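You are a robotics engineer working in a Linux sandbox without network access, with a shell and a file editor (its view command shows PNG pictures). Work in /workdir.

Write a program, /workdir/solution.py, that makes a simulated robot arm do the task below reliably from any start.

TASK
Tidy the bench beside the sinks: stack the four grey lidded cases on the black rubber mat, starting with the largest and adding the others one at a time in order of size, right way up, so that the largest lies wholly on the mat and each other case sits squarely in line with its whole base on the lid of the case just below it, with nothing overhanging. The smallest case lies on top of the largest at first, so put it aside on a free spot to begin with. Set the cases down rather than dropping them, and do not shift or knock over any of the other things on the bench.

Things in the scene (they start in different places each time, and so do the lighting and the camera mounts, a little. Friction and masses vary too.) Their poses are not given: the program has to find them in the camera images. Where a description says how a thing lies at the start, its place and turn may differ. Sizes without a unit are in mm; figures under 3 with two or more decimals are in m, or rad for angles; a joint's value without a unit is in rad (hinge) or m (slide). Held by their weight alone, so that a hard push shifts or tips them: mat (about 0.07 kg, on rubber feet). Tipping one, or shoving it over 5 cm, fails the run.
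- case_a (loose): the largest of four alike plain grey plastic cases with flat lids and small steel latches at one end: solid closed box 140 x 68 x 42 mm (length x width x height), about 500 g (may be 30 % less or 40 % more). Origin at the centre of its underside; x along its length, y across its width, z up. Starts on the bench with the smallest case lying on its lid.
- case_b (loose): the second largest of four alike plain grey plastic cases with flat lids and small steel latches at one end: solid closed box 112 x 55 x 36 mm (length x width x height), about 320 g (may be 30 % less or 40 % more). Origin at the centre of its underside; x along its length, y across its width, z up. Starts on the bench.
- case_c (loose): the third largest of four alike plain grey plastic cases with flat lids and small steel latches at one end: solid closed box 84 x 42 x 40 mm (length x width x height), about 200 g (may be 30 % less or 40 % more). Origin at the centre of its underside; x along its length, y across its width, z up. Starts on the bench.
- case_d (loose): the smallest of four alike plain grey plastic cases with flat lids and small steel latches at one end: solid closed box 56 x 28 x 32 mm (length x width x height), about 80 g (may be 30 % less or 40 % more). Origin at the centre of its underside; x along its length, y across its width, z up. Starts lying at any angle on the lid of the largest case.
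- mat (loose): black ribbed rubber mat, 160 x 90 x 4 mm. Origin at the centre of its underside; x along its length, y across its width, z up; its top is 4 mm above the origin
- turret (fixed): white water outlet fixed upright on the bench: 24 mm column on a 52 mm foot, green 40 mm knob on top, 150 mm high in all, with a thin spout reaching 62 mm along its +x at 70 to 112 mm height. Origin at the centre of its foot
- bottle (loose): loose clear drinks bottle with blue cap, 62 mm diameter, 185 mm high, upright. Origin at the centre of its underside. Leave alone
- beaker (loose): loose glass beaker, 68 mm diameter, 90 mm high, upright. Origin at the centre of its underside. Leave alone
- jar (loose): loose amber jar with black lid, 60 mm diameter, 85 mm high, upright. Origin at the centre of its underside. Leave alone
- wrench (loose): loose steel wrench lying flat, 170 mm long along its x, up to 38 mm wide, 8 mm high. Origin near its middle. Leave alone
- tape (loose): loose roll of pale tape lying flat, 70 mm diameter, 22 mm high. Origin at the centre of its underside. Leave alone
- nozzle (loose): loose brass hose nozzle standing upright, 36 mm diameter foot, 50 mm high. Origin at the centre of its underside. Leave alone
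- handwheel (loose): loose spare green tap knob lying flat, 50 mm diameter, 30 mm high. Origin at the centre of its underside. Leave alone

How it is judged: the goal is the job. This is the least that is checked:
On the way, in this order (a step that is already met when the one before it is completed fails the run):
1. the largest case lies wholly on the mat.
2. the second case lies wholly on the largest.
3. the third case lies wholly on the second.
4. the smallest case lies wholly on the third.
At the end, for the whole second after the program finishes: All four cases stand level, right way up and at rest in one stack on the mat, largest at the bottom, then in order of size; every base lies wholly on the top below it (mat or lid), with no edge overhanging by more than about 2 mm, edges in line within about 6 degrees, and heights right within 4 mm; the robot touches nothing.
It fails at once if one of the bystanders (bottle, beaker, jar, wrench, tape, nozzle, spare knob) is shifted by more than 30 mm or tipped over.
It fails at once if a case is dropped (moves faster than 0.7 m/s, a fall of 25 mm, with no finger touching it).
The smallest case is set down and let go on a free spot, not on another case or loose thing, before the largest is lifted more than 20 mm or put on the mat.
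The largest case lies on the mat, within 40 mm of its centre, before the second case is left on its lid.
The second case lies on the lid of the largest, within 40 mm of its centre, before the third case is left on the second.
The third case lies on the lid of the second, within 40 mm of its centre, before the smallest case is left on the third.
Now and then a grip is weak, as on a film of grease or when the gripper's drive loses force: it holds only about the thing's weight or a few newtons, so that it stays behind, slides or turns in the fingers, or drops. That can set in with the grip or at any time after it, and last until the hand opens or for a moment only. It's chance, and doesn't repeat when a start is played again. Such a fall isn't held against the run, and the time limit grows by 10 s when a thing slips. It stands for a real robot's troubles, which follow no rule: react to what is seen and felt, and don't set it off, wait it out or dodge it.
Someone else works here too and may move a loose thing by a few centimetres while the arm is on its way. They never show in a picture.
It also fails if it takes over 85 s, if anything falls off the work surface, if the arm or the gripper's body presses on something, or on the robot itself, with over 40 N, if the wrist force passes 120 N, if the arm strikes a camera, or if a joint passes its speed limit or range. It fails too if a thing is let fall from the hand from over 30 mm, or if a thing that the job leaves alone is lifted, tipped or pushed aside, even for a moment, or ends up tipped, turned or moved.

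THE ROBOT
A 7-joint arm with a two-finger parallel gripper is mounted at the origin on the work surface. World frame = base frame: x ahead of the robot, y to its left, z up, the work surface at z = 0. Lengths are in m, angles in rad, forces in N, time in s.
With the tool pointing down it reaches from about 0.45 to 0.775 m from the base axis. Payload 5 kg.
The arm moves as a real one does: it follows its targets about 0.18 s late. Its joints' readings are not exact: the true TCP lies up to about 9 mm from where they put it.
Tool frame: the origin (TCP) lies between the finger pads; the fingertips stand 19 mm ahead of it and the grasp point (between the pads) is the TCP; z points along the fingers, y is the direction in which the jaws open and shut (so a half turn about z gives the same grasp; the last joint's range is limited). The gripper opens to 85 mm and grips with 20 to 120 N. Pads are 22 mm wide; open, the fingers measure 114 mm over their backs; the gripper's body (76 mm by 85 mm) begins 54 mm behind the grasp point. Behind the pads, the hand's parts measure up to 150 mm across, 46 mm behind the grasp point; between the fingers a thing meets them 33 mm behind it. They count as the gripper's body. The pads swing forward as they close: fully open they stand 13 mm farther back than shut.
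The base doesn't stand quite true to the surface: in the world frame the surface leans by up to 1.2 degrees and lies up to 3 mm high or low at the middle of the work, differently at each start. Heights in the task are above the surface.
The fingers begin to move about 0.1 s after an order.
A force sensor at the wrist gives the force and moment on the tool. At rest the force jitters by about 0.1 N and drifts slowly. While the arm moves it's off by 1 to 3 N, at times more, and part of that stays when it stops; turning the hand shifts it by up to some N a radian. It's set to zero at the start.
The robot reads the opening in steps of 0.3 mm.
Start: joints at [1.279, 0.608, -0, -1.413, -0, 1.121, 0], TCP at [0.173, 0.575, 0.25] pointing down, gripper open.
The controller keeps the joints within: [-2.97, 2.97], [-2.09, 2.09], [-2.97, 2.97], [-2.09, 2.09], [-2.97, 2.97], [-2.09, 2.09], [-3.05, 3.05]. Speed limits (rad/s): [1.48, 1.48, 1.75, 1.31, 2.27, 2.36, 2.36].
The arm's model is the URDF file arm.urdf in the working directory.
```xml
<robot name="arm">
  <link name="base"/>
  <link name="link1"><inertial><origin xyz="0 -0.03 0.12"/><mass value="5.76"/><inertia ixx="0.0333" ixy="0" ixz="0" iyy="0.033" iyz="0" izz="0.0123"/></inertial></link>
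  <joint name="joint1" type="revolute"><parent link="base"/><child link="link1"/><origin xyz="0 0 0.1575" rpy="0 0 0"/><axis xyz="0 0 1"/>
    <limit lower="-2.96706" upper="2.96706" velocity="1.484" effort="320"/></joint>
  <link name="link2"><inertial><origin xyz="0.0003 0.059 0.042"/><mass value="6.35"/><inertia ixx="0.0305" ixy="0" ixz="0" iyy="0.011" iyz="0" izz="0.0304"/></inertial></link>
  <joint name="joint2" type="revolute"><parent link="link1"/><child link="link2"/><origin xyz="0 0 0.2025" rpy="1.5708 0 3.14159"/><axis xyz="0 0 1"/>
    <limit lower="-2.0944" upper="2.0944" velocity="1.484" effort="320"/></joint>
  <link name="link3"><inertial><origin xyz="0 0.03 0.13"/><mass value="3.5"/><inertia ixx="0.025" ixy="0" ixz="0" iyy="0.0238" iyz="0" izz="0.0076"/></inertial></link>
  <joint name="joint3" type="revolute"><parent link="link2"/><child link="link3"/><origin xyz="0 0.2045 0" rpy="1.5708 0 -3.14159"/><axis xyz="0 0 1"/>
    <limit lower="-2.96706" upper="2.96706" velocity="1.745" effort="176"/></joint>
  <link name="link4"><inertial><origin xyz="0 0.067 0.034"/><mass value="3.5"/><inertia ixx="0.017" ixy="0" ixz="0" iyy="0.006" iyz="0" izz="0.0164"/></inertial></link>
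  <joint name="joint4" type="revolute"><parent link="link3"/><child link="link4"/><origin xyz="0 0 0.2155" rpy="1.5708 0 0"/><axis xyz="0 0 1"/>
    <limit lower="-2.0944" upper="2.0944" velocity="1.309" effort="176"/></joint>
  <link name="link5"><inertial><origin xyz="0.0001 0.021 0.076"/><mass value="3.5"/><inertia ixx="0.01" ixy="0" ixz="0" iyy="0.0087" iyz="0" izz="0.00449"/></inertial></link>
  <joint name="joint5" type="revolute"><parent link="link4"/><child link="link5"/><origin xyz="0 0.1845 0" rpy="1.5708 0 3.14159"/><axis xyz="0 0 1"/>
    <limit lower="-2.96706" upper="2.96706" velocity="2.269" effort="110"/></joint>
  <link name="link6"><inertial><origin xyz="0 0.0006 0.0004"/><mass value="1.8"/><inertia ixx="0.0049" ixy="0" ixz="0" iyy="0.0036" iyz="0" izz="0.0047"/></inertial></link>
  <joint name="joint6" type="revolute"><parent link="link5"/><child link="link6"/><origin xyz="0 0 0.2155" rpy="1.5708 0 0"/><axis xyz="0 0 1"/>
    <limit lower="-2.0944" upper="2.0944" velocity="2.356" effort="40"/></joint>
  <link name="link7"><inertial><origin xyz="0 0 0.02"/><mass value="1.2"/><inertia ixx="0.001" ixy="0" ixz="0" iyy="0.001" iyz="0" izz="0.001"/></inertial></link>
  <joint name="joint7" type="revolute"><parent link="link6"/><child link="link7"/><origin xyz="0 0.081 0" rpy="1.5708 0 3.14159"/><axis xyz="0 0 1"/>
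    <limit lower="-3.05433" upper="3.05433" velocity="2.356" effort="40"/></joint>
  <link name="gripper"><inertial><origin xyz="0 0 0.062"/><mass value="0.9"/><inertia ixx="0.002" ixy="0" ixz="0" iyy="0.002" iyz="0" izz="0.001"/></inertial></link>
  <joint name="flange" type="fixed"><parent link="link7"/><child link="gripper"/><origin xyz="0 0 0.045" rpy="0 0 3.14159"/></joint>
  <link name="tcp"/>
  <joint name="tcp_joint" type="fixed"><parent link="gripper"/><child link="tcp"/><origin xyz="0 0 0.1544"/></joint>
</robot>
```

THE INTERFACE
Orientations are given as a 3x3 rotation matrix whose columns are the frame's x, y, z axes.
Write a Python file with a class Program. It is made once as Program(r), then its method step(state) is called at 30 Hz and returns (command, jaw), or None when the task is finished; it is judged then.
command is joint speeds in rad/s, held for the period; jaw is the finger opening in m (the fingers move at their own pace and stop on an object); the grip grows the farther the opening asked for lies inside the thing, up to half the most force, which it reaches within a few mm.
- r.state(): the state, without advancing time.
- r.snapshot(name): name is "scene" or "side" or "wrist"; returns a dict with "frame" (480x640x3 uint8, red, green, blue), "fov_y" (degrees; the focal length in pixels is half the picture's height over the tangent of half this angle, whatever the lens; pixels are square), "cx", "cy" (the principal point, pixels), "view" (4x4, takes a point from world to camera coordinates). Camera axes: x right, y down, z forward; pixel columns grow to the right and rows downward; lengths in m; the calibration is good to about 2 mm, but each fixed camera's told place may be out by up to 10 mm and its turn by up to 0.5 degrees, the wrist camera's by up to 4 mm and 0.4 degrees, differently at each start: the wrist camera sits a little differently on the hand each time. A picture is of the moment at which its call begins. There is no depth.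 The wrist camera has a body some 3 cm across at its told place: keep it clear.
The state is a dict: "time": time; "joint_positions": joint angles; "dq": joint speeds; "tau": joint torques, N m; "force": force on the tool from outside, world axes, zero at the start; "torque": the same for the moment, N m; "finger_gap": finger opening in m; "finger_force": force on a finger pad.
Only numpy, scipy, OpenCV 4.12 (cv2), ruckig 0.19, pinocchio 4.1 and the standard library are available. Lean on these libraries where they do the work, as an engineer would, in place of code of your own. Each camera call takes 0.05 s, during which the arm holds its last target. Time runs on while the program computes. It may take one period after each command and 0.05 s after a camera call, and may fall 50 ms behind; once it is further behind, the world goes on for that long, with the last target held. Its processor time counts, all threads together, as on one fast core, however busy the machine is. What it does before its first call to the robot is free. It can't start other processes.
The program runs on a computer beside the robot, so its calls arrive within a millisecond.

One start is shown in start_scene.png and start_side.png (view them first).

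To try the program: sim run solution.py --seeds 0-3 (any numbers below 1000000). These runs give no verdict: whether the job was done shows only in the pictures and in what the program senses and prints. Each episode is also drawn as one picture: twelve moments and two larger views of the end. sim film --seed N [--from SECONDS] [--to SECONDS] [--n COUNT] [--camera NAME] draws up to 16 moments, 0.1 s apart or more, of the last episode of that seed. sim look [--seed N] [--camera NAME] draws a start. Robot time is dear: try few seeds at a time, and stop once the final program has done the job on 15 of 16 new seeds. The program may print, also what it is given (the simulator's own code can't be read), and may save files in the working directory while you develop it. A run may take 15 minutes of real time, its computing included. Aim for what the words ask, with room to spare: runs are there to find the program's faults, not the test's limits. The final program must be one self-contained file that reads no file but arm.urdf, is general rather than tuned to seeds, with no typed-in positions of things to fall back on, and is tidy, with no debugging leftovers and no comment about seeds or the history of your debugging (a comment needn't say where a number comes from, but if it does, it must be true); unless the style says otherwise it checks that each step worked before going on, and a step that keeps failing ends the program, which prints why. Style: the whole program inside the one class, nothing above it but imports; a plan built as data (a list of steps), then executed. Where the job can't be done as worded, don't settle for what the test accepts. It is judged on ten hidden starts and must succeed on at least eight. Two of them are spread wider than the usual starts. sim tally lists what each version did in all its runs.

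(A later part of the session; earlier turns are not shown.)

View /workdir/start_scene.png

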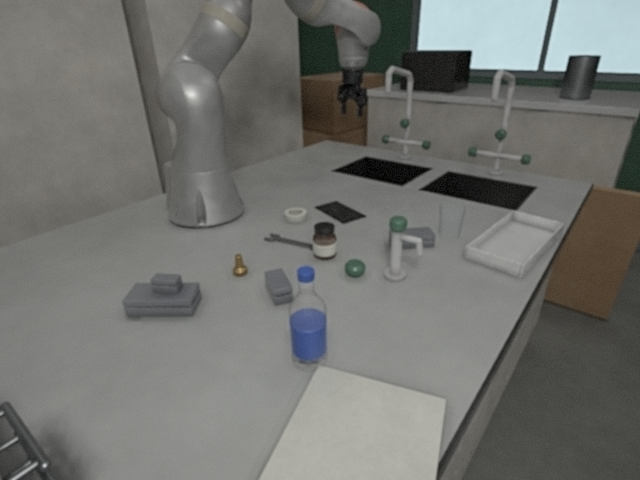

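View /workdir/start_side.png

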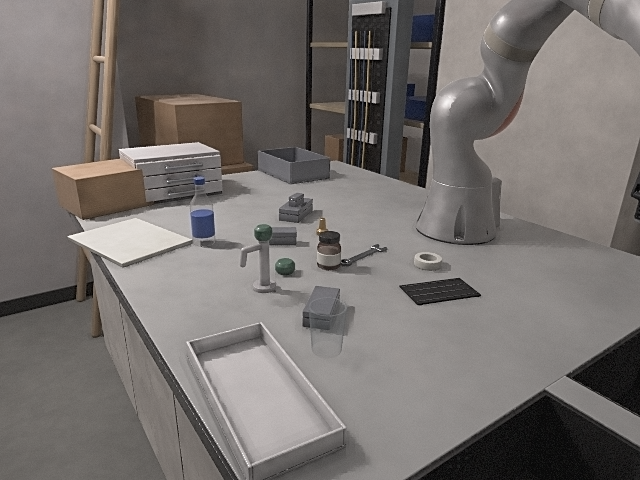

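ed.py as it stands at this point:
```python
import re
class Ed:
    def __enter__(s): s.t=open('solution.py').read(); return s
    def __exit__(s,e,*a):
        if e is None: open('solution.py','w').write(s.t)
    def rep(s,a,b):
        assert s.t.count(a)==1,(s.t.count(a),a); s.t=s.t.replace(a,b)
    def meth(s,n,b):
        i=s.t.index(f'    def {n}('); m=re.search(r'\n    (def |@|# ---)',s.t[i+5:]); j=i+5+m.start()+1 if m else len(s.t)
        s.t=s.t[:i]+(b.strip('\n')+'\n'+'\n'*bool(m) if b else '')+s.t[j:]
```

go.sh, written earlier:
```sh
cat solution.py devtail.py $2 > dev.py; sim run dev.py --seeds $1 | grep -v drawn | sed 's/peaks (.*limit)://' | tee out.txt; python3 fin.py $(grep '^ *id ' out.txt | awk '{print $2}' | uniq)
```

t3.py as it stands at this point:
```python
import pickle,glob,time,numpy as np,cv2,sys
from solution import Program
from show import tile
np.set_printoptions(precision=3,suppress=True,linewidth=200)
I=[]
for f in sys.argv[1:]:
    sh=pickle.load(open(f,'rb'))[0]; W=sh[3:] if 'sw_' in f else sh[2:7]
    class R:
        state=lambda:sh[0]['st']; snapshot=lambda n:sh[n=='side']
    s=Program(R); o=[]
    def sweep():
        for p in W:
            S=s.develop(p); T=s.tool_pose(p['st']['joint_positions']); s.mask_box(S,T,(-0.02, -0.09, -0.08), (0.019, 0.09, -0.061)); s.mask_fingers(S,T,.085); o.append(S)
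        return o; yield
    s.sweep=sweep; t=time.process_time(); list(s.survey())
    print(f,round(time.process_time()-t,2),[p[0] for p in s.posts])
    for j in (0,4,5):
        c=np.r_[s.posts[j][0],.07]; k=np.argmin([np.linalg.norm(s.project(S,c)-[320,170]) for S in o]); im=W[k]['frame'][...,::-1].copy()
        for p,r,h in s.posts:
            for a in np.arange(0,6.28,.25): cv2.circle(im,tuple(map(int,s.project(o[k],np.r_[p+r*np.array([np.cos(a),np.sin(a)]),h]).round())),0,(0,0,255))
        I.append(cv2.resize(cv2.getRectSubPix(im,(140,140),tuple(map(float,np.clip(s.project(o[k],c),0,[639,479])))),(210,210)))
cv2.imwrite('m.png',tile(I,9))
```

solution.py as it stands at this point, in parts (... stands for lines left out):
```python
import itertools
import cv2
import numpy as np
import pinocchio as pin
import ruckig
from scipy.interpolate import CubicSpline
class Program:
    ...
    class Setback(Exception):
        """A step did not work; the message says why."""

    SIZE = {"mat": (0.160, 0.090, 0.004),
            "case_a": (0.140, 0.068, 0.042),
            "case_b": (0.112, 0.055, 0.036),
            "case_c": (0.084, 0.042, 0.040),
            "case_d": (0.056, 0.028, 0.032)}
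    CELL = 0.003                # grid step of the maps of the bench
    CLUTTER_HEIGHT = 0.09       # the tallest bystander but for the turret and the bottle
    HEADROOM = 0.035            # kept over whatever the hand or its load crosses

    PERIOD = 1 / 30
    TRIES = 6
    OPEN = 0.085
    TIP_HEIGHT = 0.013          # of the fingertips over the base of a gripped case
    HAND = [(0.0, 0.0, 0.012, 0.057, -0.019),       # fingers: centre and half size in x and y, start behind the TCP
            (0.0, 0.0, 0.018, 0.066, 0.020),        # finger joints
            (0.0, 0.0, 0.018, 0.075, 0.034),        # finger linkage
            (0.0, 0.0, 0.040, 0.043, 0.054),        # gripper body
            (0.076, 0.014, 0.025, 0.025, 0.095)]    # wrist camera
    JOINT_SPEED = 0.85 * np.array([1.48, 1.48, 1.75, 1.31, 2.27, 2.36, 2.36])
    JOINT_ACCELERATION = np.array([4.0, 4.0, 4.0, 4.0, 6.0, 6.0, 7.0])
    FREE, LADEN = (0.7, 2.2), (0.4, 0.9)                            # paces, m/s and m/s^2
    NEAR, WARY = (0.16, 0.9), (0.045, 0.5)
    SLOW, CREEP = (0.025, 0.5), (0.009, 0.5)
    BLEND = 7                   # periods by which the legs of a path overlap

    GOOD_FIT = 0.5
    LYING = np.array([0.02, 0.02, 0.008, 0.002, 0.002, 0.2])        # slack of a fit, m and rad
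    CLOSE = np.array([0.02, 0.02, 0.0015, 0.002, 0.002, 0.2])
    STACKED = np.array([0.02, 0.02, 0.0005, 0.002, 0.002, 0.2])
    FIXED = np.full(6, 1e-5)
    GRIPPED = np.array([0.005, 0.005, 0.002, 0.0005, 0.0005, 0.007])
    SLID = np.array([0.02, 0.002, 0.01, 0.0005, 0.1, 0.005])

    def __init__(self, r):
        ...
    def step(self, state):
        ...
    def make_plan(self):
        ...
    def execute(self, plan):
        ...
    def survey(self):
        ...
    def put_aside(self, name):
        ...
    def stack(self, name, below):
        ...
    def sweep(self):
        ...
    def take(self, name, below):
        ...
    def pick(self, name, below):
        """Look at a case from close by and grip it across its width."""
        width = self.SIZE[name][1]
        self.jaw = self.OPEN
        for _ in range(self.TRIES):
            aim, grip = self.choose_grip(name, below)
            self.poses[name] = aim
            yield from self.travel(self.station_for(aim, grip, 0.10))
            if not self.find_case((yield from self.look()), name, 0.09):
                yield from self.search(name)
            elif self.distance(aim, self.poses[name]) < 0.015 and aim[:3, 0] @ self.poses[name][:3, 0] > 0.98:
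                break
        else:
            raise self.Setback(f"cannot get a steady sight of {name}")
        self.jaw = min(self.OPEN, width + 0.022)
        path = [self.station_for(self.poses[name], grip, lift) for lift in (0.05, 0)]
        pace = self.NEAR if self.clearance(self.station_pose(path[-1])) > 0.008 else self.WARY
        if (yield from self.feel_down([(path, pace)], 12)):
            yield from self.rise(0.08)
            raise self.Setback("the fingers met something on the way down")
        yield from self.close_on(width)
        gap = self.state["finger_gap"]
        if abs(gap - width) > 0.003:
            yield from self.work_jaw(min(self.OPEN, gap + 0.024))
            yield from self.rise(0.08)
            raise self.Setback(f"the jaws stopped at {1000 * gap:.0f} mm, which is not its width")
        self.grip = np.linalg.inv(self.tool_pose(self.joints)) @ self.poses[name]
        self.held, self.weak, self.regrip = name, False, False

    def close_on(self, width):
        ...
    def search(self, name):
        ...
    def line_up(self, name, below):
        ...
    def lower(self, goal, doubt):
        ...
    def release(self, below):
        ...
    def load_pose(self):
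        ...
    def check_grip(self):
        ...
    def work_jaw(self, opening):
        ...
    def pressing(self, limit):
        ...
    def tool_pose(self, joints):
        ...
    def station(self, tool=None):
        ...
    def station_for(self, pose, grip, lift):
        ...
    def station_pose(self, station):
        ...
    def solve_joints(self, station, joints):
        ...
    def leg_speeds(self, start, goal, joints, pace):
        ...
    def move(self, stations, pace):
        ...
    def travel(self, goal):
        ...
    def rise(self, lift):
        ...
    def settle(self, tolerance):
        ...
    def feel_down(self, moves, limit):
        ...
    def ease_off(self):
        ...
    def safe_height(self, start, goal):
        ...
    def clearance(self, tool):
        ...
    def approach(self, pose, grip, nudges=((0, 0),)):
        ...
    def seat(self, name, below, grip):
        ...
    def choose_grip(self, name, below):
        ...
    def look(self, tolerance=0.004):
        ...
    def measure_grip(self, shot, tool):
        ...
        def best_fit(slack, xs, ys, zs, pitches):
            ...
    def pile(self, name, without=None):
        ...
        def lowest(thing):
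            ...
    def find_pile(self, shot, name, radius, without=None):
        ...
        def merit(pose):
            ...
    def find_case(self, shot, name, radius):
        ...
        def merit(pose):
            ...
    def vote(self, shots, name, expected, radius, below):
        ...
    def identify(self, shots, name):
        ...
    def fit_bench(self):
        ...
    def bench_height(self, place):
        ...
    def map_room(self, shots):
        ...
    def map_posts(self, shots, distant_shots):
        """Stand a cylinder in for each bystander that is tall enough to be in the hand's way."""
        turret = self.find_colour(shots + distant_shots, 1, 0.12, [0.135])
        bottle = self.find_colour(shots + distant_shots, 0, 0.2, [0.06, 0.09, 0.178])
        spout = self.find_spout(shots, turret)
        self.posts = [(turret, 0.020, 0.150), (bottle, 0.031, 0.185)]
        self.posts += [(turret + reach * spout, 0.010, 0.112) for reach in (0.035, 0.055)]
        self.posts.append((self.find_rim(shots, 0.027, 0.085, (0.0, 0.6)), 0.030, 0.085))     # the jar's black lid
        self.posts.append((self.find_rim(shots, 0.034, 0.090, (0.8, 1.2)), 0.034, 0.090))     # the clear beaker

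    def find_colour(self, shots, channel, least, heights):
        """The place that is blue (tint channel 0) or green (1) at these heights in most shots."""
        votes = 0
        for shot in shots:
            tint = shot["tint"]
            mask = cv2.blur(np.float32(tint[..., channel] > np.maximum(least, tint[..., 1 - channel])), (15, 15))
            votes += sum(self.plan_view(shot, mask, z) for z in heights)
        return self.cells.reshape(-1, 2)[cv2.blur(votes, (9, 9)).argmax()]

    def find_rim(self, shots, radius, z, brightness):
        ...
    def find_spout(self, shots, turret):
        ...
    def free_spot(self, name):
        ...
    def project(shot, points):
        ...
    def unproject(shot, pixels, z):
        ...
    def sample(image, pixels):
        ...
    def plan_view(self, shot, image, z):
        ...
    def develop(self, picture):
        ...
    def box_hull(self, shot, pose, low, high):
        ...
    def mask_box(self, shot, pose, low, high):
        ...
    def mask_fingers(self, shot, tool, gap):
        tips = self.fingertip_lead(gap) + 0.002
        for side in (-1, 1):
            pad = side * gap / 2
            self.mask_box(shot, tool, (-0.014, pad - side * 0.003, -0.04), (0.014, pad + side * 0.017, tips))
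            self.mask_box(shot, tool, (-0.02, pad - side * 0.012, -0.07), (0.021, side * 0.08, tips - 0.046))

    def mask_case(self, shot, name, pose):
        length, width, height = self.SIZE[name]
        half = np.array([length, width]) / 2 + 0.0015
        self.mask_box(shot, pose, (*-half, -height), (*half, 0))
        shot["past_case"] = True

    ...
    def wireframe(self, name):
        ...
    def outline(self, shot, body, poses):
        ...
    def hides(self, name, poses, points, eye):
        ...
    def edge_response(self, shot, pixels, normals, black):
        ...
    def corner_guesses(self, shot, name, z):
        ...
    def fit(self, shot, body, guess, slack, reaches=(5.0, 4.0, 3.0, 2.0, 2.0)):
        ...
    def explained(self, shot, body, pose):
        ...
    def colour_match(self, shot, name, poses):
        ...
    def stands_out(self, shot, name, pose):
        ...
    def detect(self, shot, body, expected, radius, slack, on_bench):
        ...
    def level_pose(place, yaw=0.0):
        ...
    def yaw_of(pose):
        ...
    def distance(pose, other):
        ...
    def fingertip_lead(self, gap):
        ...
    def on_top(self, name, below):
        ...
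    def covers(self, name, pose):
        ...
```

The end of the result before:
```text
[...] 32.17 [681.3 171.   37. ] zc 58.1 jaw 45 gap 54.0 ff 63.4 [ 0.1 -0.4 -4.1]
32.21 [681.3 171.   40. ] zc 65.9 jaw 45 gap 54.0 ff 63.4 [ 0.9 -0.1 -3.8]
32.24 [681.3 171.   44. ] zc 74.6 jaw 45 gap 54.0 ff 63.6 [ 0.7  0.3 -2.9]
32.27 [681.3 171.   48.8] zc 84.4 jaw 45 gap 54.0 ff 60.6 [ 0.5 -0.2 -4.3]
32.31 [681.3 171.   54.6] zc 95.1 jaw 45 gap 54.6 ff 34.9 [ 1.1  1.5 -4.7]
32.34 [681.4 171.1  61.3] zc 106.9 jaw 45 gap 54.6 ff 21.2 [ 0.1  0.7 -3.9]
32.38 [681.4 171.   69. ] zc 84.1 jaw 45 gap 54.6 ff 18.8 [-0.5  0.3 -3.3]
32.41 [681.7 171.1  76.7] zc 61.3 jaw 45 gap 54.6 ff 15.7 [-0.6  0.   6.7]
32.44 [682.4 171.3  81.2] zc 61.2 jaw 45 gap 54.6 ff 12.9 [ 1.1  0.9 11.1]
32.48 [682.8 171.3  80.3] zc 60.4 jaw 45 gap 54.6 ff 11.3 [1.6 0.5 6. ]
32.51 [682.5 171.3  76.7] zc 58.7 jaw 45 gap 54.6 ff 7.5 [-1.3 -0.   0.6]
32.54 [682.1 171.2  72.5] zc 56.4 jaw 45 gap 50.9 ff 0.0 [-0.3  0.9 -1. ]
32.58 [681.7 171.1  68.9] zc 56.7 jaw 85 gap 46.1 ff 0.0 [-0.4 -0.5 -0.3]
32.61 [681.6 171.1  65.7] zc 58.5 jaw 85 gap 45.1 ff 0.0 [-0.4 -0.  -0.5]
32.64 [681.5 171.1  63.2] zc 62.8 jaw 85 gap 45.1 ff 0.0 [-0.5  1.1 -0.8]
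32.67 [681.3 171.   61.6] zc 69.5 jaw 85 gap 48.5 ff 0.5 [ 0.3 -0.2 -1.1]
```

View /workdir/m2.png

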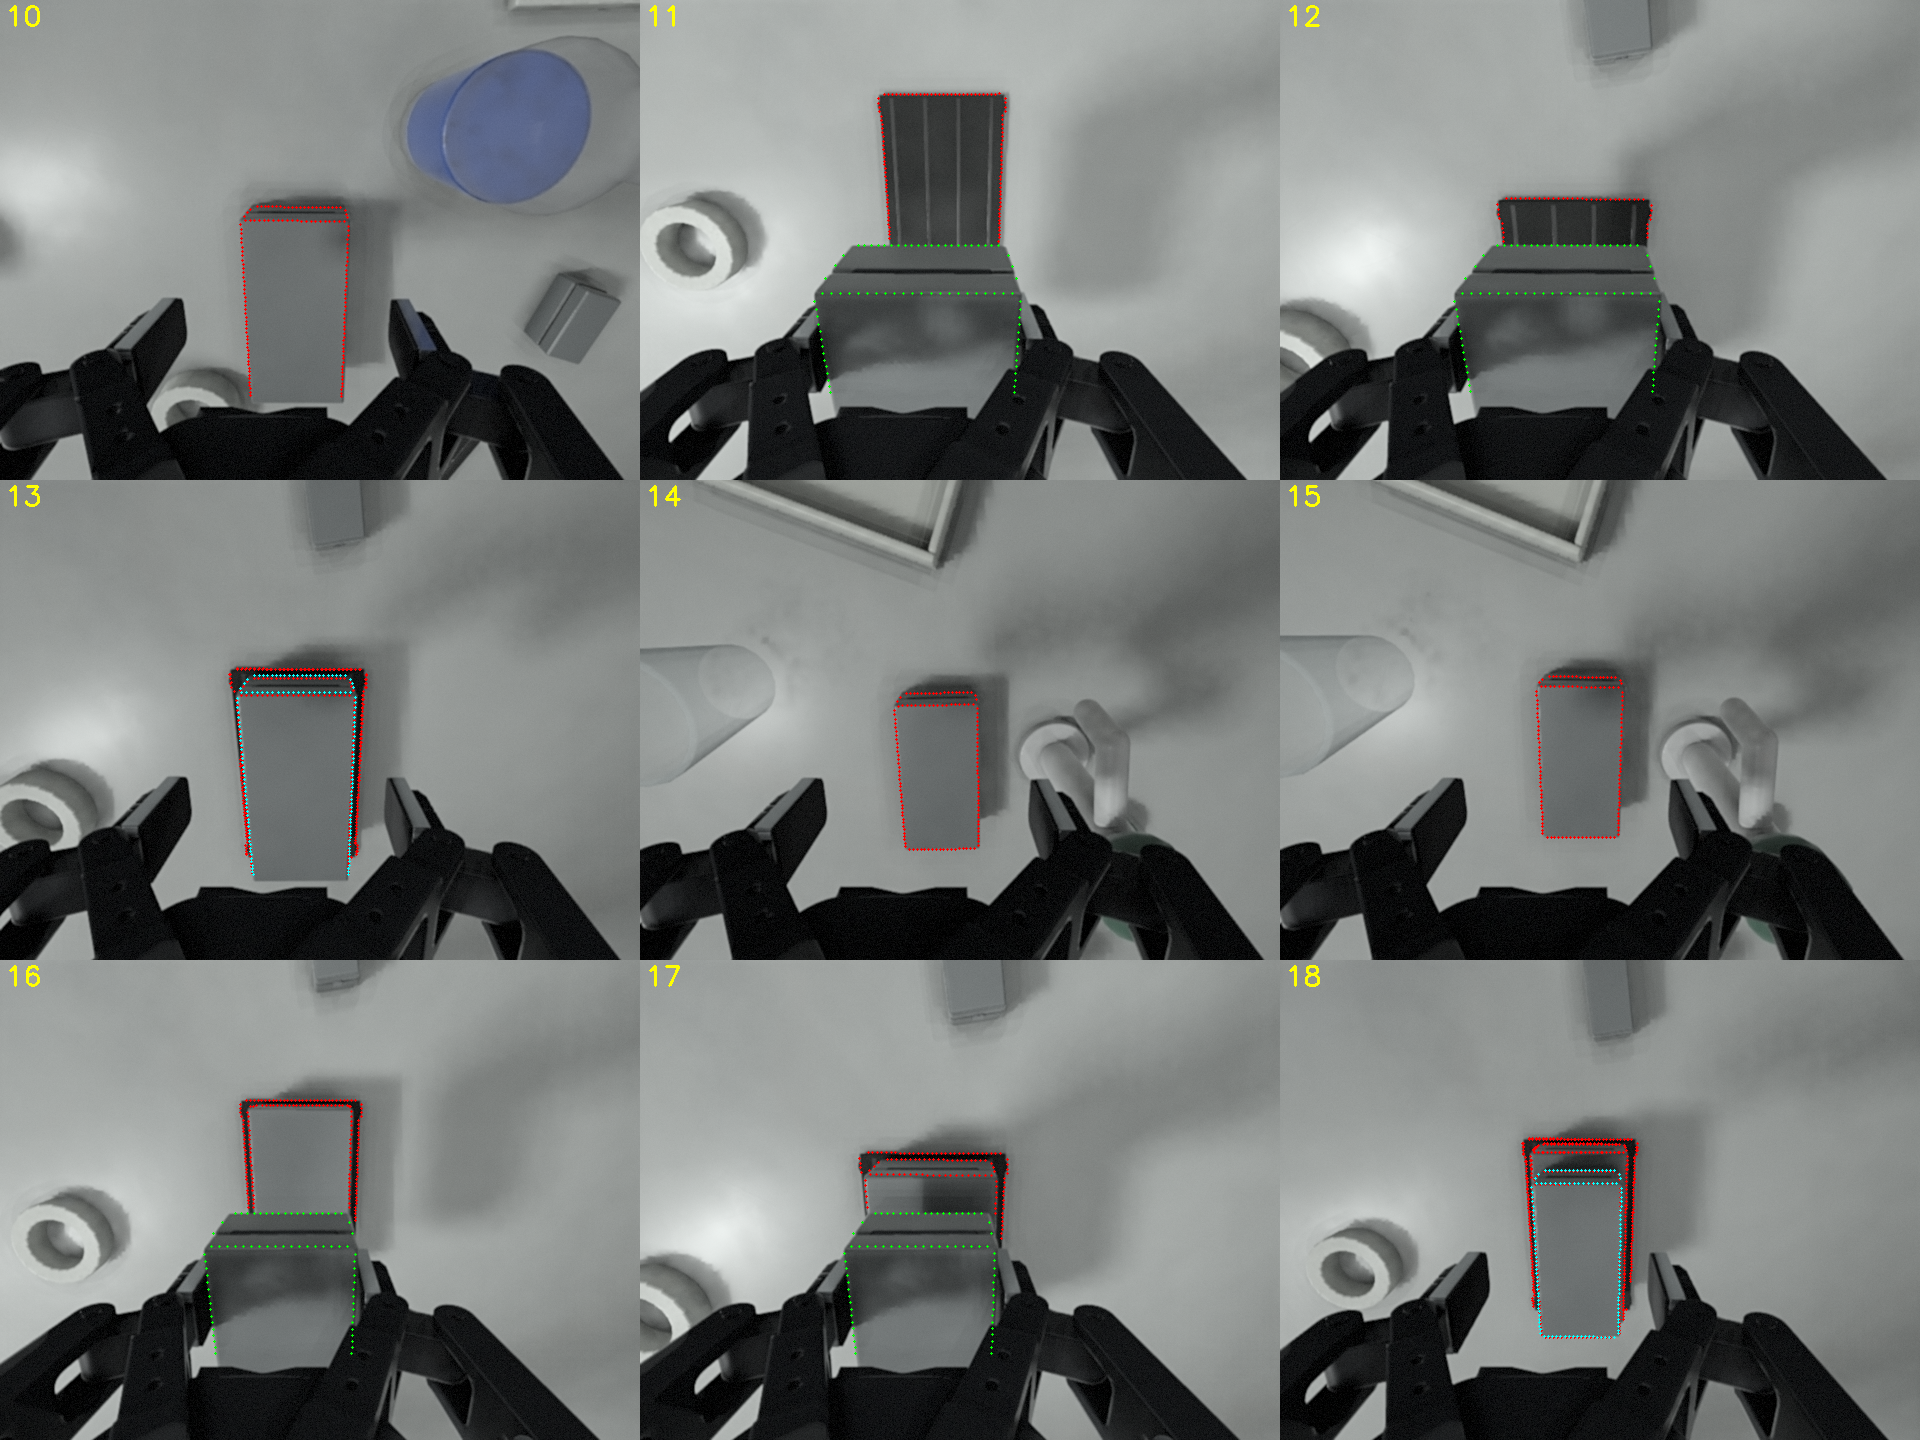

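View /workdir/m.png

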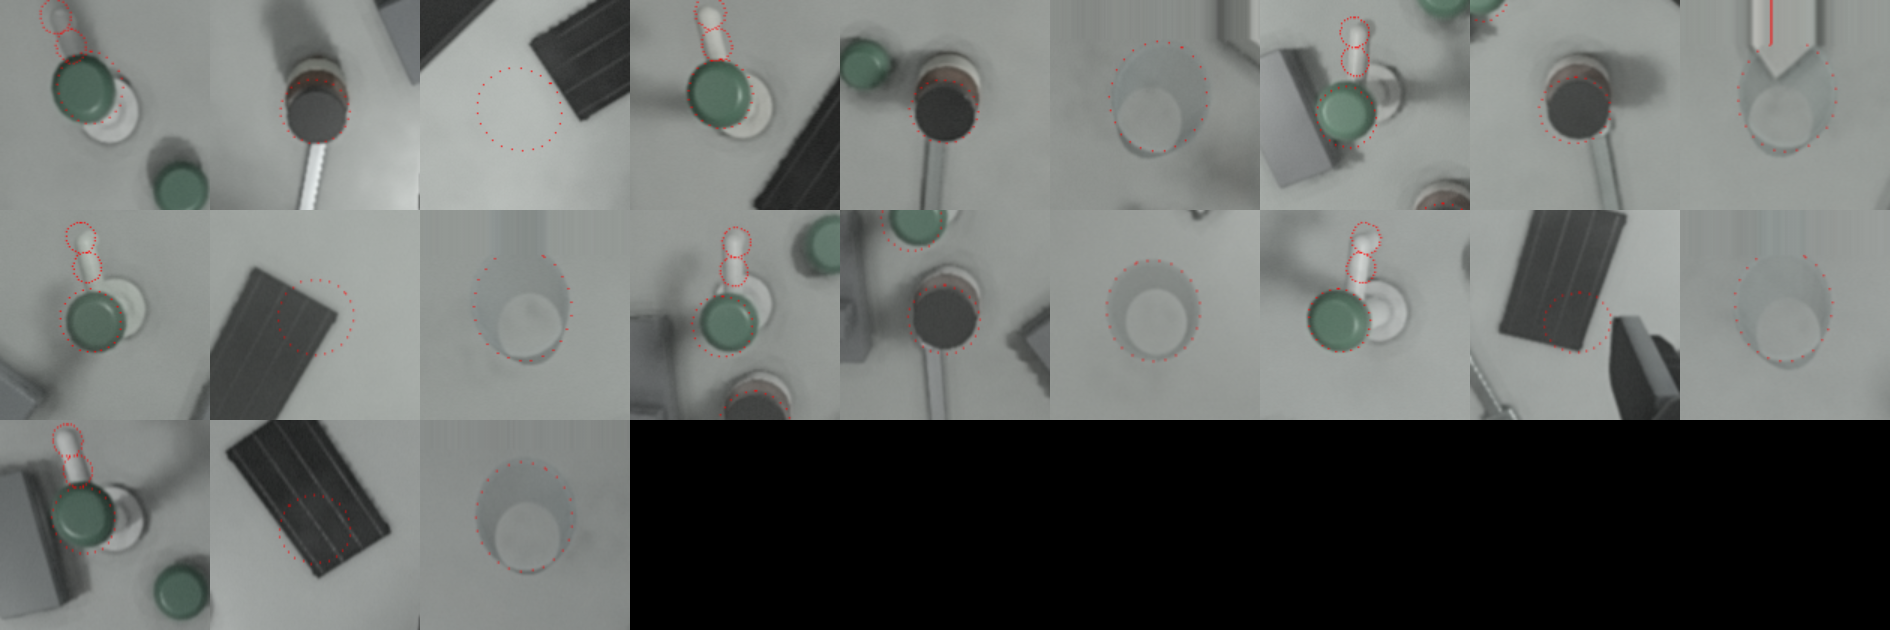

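```bash
cd /workdir; python3 - <<'E'
from ed import Ed
with Ed() as e:
    e.rep('''        self.posts.append((self.find_rim(shots, 0.027''','''        for shot, (name, pose) in itertools.product(shots, self.poses.items()):
            self.mask_case(shot, name, pose, 0.008)
        self.posts.append((self.find_rim(shots, 0.027''')
    e.rep('def mask_case(self, shot, name, pose):','def mask_case(self, shot, name, pose, border=0.0015):')
    e.rep('/ 2 + 0.0015\n','/ 2 + border\n')
    e.rep('CLOSE = np.array([0.02, 0.02, 0.0015','CLOSE = np.array([0.02, 0.02, 0.0022')
E
python3 t3.py data/run_{17154,26067,87399,4354,35484,79097,62919,74318,57757,95973}.pkl data/sw*.pkl >/dev/null
```

View /workdir/m.png

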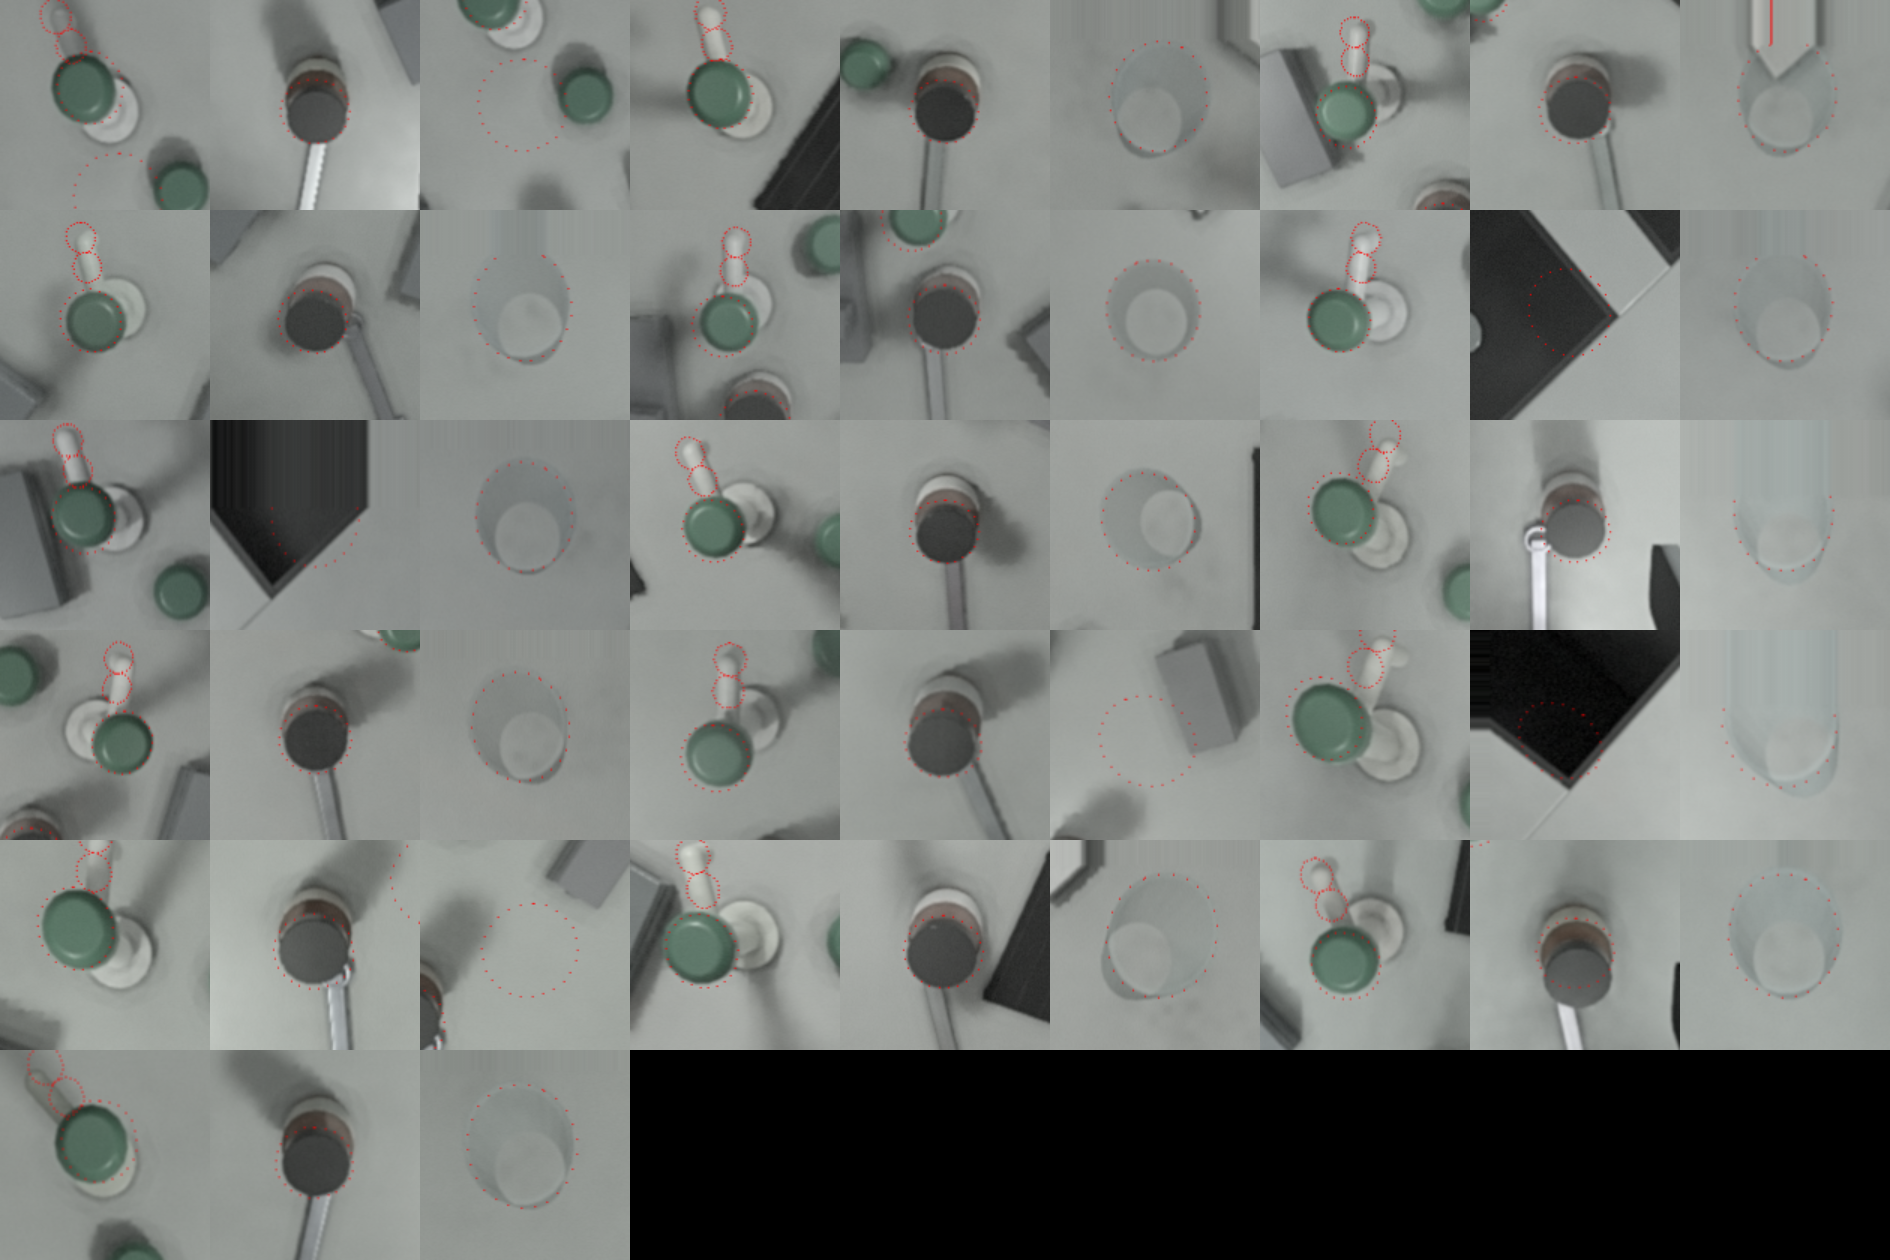

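```bash
cd /workdir; python3 - <<'E'
from ed import Ed
with Ed() as e:
    a=e.t.index("        self.posts.append((self.find_rim(shots, 0.027"); b=e.t.index("    def find_colour")
    e.t=e.t[:a]+'''        for radius, height, rim in self.VESSELS.values():
            votes = self.rim_votes(shots, height, **rim)
            if votes.max() > 8:
                self.posts.append((self.cells.reshape(-1, 2)[votes.argmax()], radius, height))

'''+e.t[b:]
    e.rep('''    CELL = 0.003''','''    VESSELS = {     # radius, height and looks of the top: a black lid on amber, and faintly cyan glass
        "jar": (0.030, 0.085, {"radius": 0.027, "brightness": (0.0, 0.7), "hue": (-0.5, -1.0)}),
        "beaker": (0.034, 0.090, {"radius": 0.034, "brightness": (0.75, 1.2), "hue": (1.0, 1.0)})}
    CELL = 0.003''')
    e.meth('find_rim','''
    def rim_votes(self, shots, z, radius, brightness, hue):
        """For each cell clear of the known posts, the evidence of a circle of such looks at height z."""
        field = alike = tinted = seen = 0
        for shot in shots:
            grey, tint = self.plan_view(shot, shot["grey"], z), self.plan_view(shot, shot["tint"], z)
            clear = cv2.erode(self.plan_view(shot, shot["clear"], z), None, iterations=2)
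            du, dv = cv2.Sobel(grey, -1, 1, 0), cv2.Sobel(grey, -1, 0, 1)
            field += clear * (du + 1j * dv) ** 2 / (du ** 2 + dv ** 2 + 0.003)      # doubled edge directions
            muted = clear * (np.maximum(tint[..., 0], tint[..., 1]) < 0.06)         # neither blue nor green
            alike += muted * ((brightness[0] <= grey) & (grey < brightness[1]))
            tinted += muted * (tint @ np.float32(hue))
            seen += clear
        offsets = self.CELL * (np.arange(-16, 17) + 1j * np.arange(-16, 17)[:, None])

        def mean_within(image, reach):
            disc = np.float32(abs(offsets) < reach)
            return cv2.filter2D(image, -1, disc) / cv2.filter2D(np.maximum(seen, 1), -1, disc)

        ring = np.exp(-((abs(offsets) - radius) / 0.003) ** 2 + 2j * np.angle(offsets))
        votes = cv2.filter2D(field.real, -1, ring.real) + cv2.filter2D(field.imag, -1, ring.imag)
        votes *= mean_within(alike, radius) ** 3 * np.clip(mean_within(tinted, 0.042) / 0.006, 0, 1)
        for place, _, _ in self.posts:
            votes[np.linalg.norm(self.cells - place, axis=-1) < 0.07] = 0
        return votes
''')
t=open('t3.py').read().replace("    s.sweep=sweep;","    rv=s.rim_votes\n    def f2(*a,**k):\n        v=rv(*a,**k); print(round(float(v.max())),end=' '); return v\n    s.rim_votes=f2\n    s.sweep=sweep;").replace("for j in (0,4,5):","for j in (0,-2,-1):")
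open('t3.py','w').write(t)
E
python3 t3.py data/run_{17154,26067,87399,4354,35484,79097,62919,74318,57757,95973}.pkl data/sw*.pkl | cut -c1-32
```

View /workdir/m.png

```text
74 98 data/run_17154.pkl 2.78 [a
88 145 data/run_26067.pkl 2.67 [
119 138 data/run_87399.pkl 2.87 
100 173 data/run_4354.pkl 2.54 [
88 220 data/run_35484.pkl 2.68 [
71 166 data/run_79097.pkl 2.39 [
64 182 data/run_62919.pkl 2.7 [a
77 192 data/run_74318.pkl 2.87 [
93 137 data/run_57757.pkl 2.48 [
181 162 data/run_95973.pkl 2.89 
57 29 data/sw_14486.pkl 2.64 [ar
43 91 data/sw_320179.pkl 2.49 [a
134 37 data/sw_35767.pkl 2.85 [a
103 74 data/sw_42587.pkl 2.93 [a
60 152 data/sw_64632.pkl 2.67 [a
54 151 data/sw_91957.pkl 2.95 [a
```

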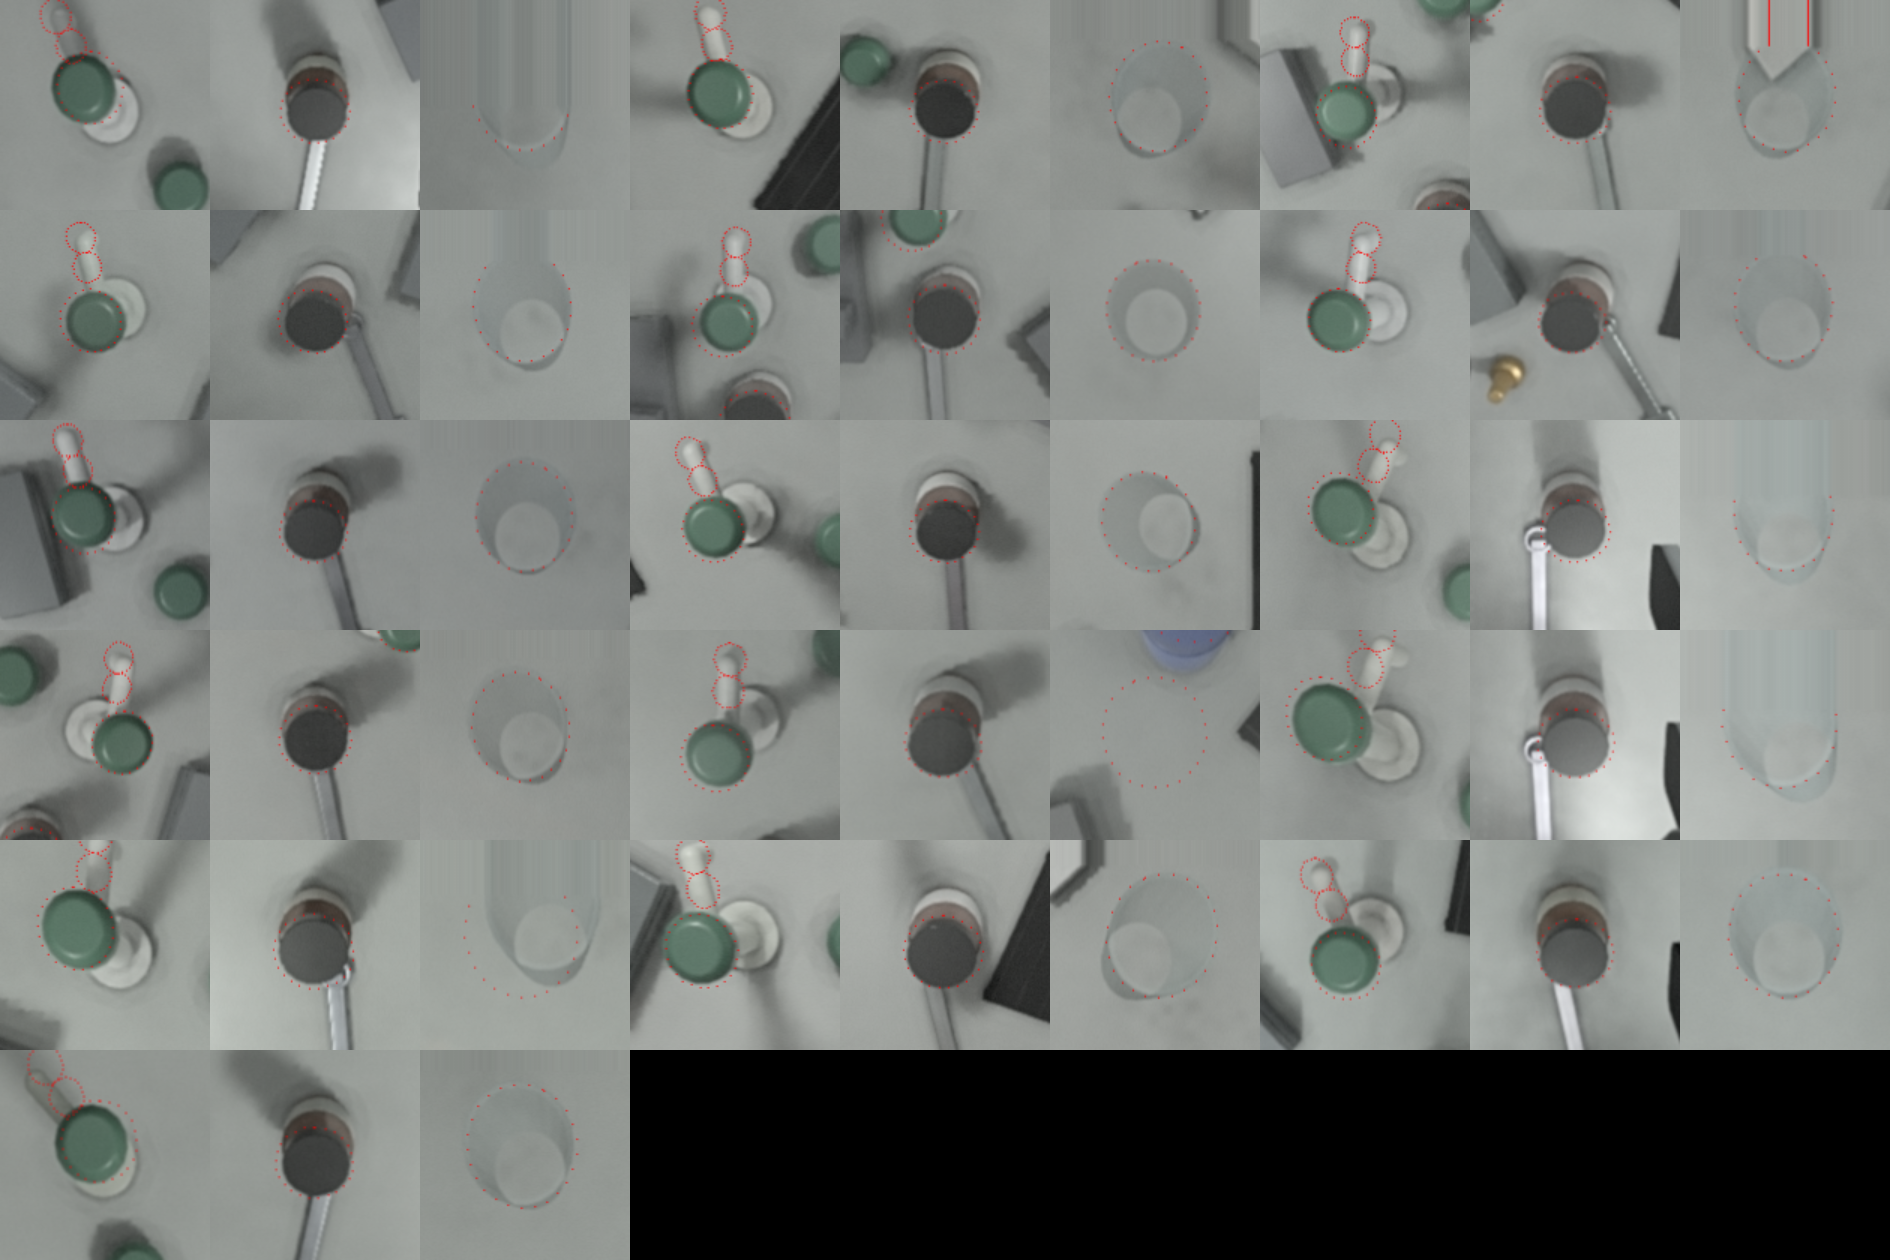

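```bash
cd /workdir; python3 - <<'E'
from ed import Ed
with Ed() as e:
    e.rep('votes.max() > 8','votes.max() > 35')
    e.rep('if abs(gap - width) > 0.003:','if not -0.0021 < gap - width < 0.002:')
    e.rep('which is not its width")','not at the width of the upright case")')
E
cat > inj.py <<'E'
Dev = Program
class Program(Dev):
    left = None
    def step(s, st):
        o = super().step(st)
        if o is None: return o
        if s.left is None and s.held == ('case_b','case_c','case_d')[int(s.pics[0]['frame'][::9,::9].sum()) % 3] and s.distance(s.load_pose(), s.poses[s.held]) > .05: s.left = 6; s.w = s.SIZE[s.held][1]; print('INJECT', s.held, st['time'])
        if s.left: s.left -= 1; return o[0], s.w + .004
        return o
E
sh go.sh 18-20 inj.py
```

```text
seed 18: ran (26.71 s, 2.64 s of it while the program computed)
   {'wrist_N': 10.42, 'joint_speed': 0.84}; upsets: ['mat was moved 35 mm at 9.1 s']
  printed:
    INJECT case_d 11.3917
    11.5 s, put_aside case_d: the grip has gone weak
    11.8 s, put_aside case_d: the case slipped out of the fingers
    17.1 s, put_aside case_d: the jaws stopped at 31 mm, not at the width of the upright case
    19.8 s, put_aside case_d: the jaws stopped at 31 mm, not at the width of the upright case
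    22.6 s, put_aside case_d: the jaws stopped at 31 mm, not at the width of the upright case
    25.3 s, put_aside case_d: the jaws stopped at 31 mm, not at the width of the upright case
    Giving up: 'put_aside case_d' failed 6 times.
    id 60040
seed 19: ran (54.13 s, 2.38 s of it while the program computed)
   {'wrist_N': 26.03, 'joint_speed': 0.8}
  printed:
      23.6 case_a [ 0.9  0.1 42. ] -0.3
      34.1 case_b [ 3.   0.2 35.9] -0.2
    INJECT case_c 38.6667
    38.8 s, stack case_c case_b: the grip has gone weak
    39.0 s, stack case_c case_b: the case slipped out of the fingers
    44.3 s, stack case_c case_b: the jaws stopped at 40 mm, not at the width of the upright case
    47.1 s, stack case_c case_b: the jaws stopped at 39 mm, not at the width of the upright case
    49.9 s, stack case_c case_b: the jaws stopped at 39 mm, not at the width of the upright case
    52.7 s, stack case_c case_b: the jaws stopped at 39 mm, not at the width of the upright case
    Giving up: 'stack case_c case_b' failed 6 times.
    id 89730
seed 20: ran (62.93 s, 3.41 s of it while the program computed)
   {'wrist_N': 27.03, 'joint_speed': 0.84}; upsets: ['mat was moved 26 mm at 7.6 s']
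  printed:
      22.3 case_a [ 0.3  0.9 42.3] -0.3
      33.1 case_b [-0.4  0.7 36.1] 0.4
    INJECT case_c 38.5417
    38.7 s, stack case_c case_b: the grip has gone weak
    38.9 s, stack case_c case_b: the case slipped out of the fingers
      52.0 case_c [-0.7  1.2 40. ] 0.0
      61.2 case_d [ 1.1 -1.1 32. ] 0.8
    All four cases are stacked on the mat.
    id 8861
3 run
```

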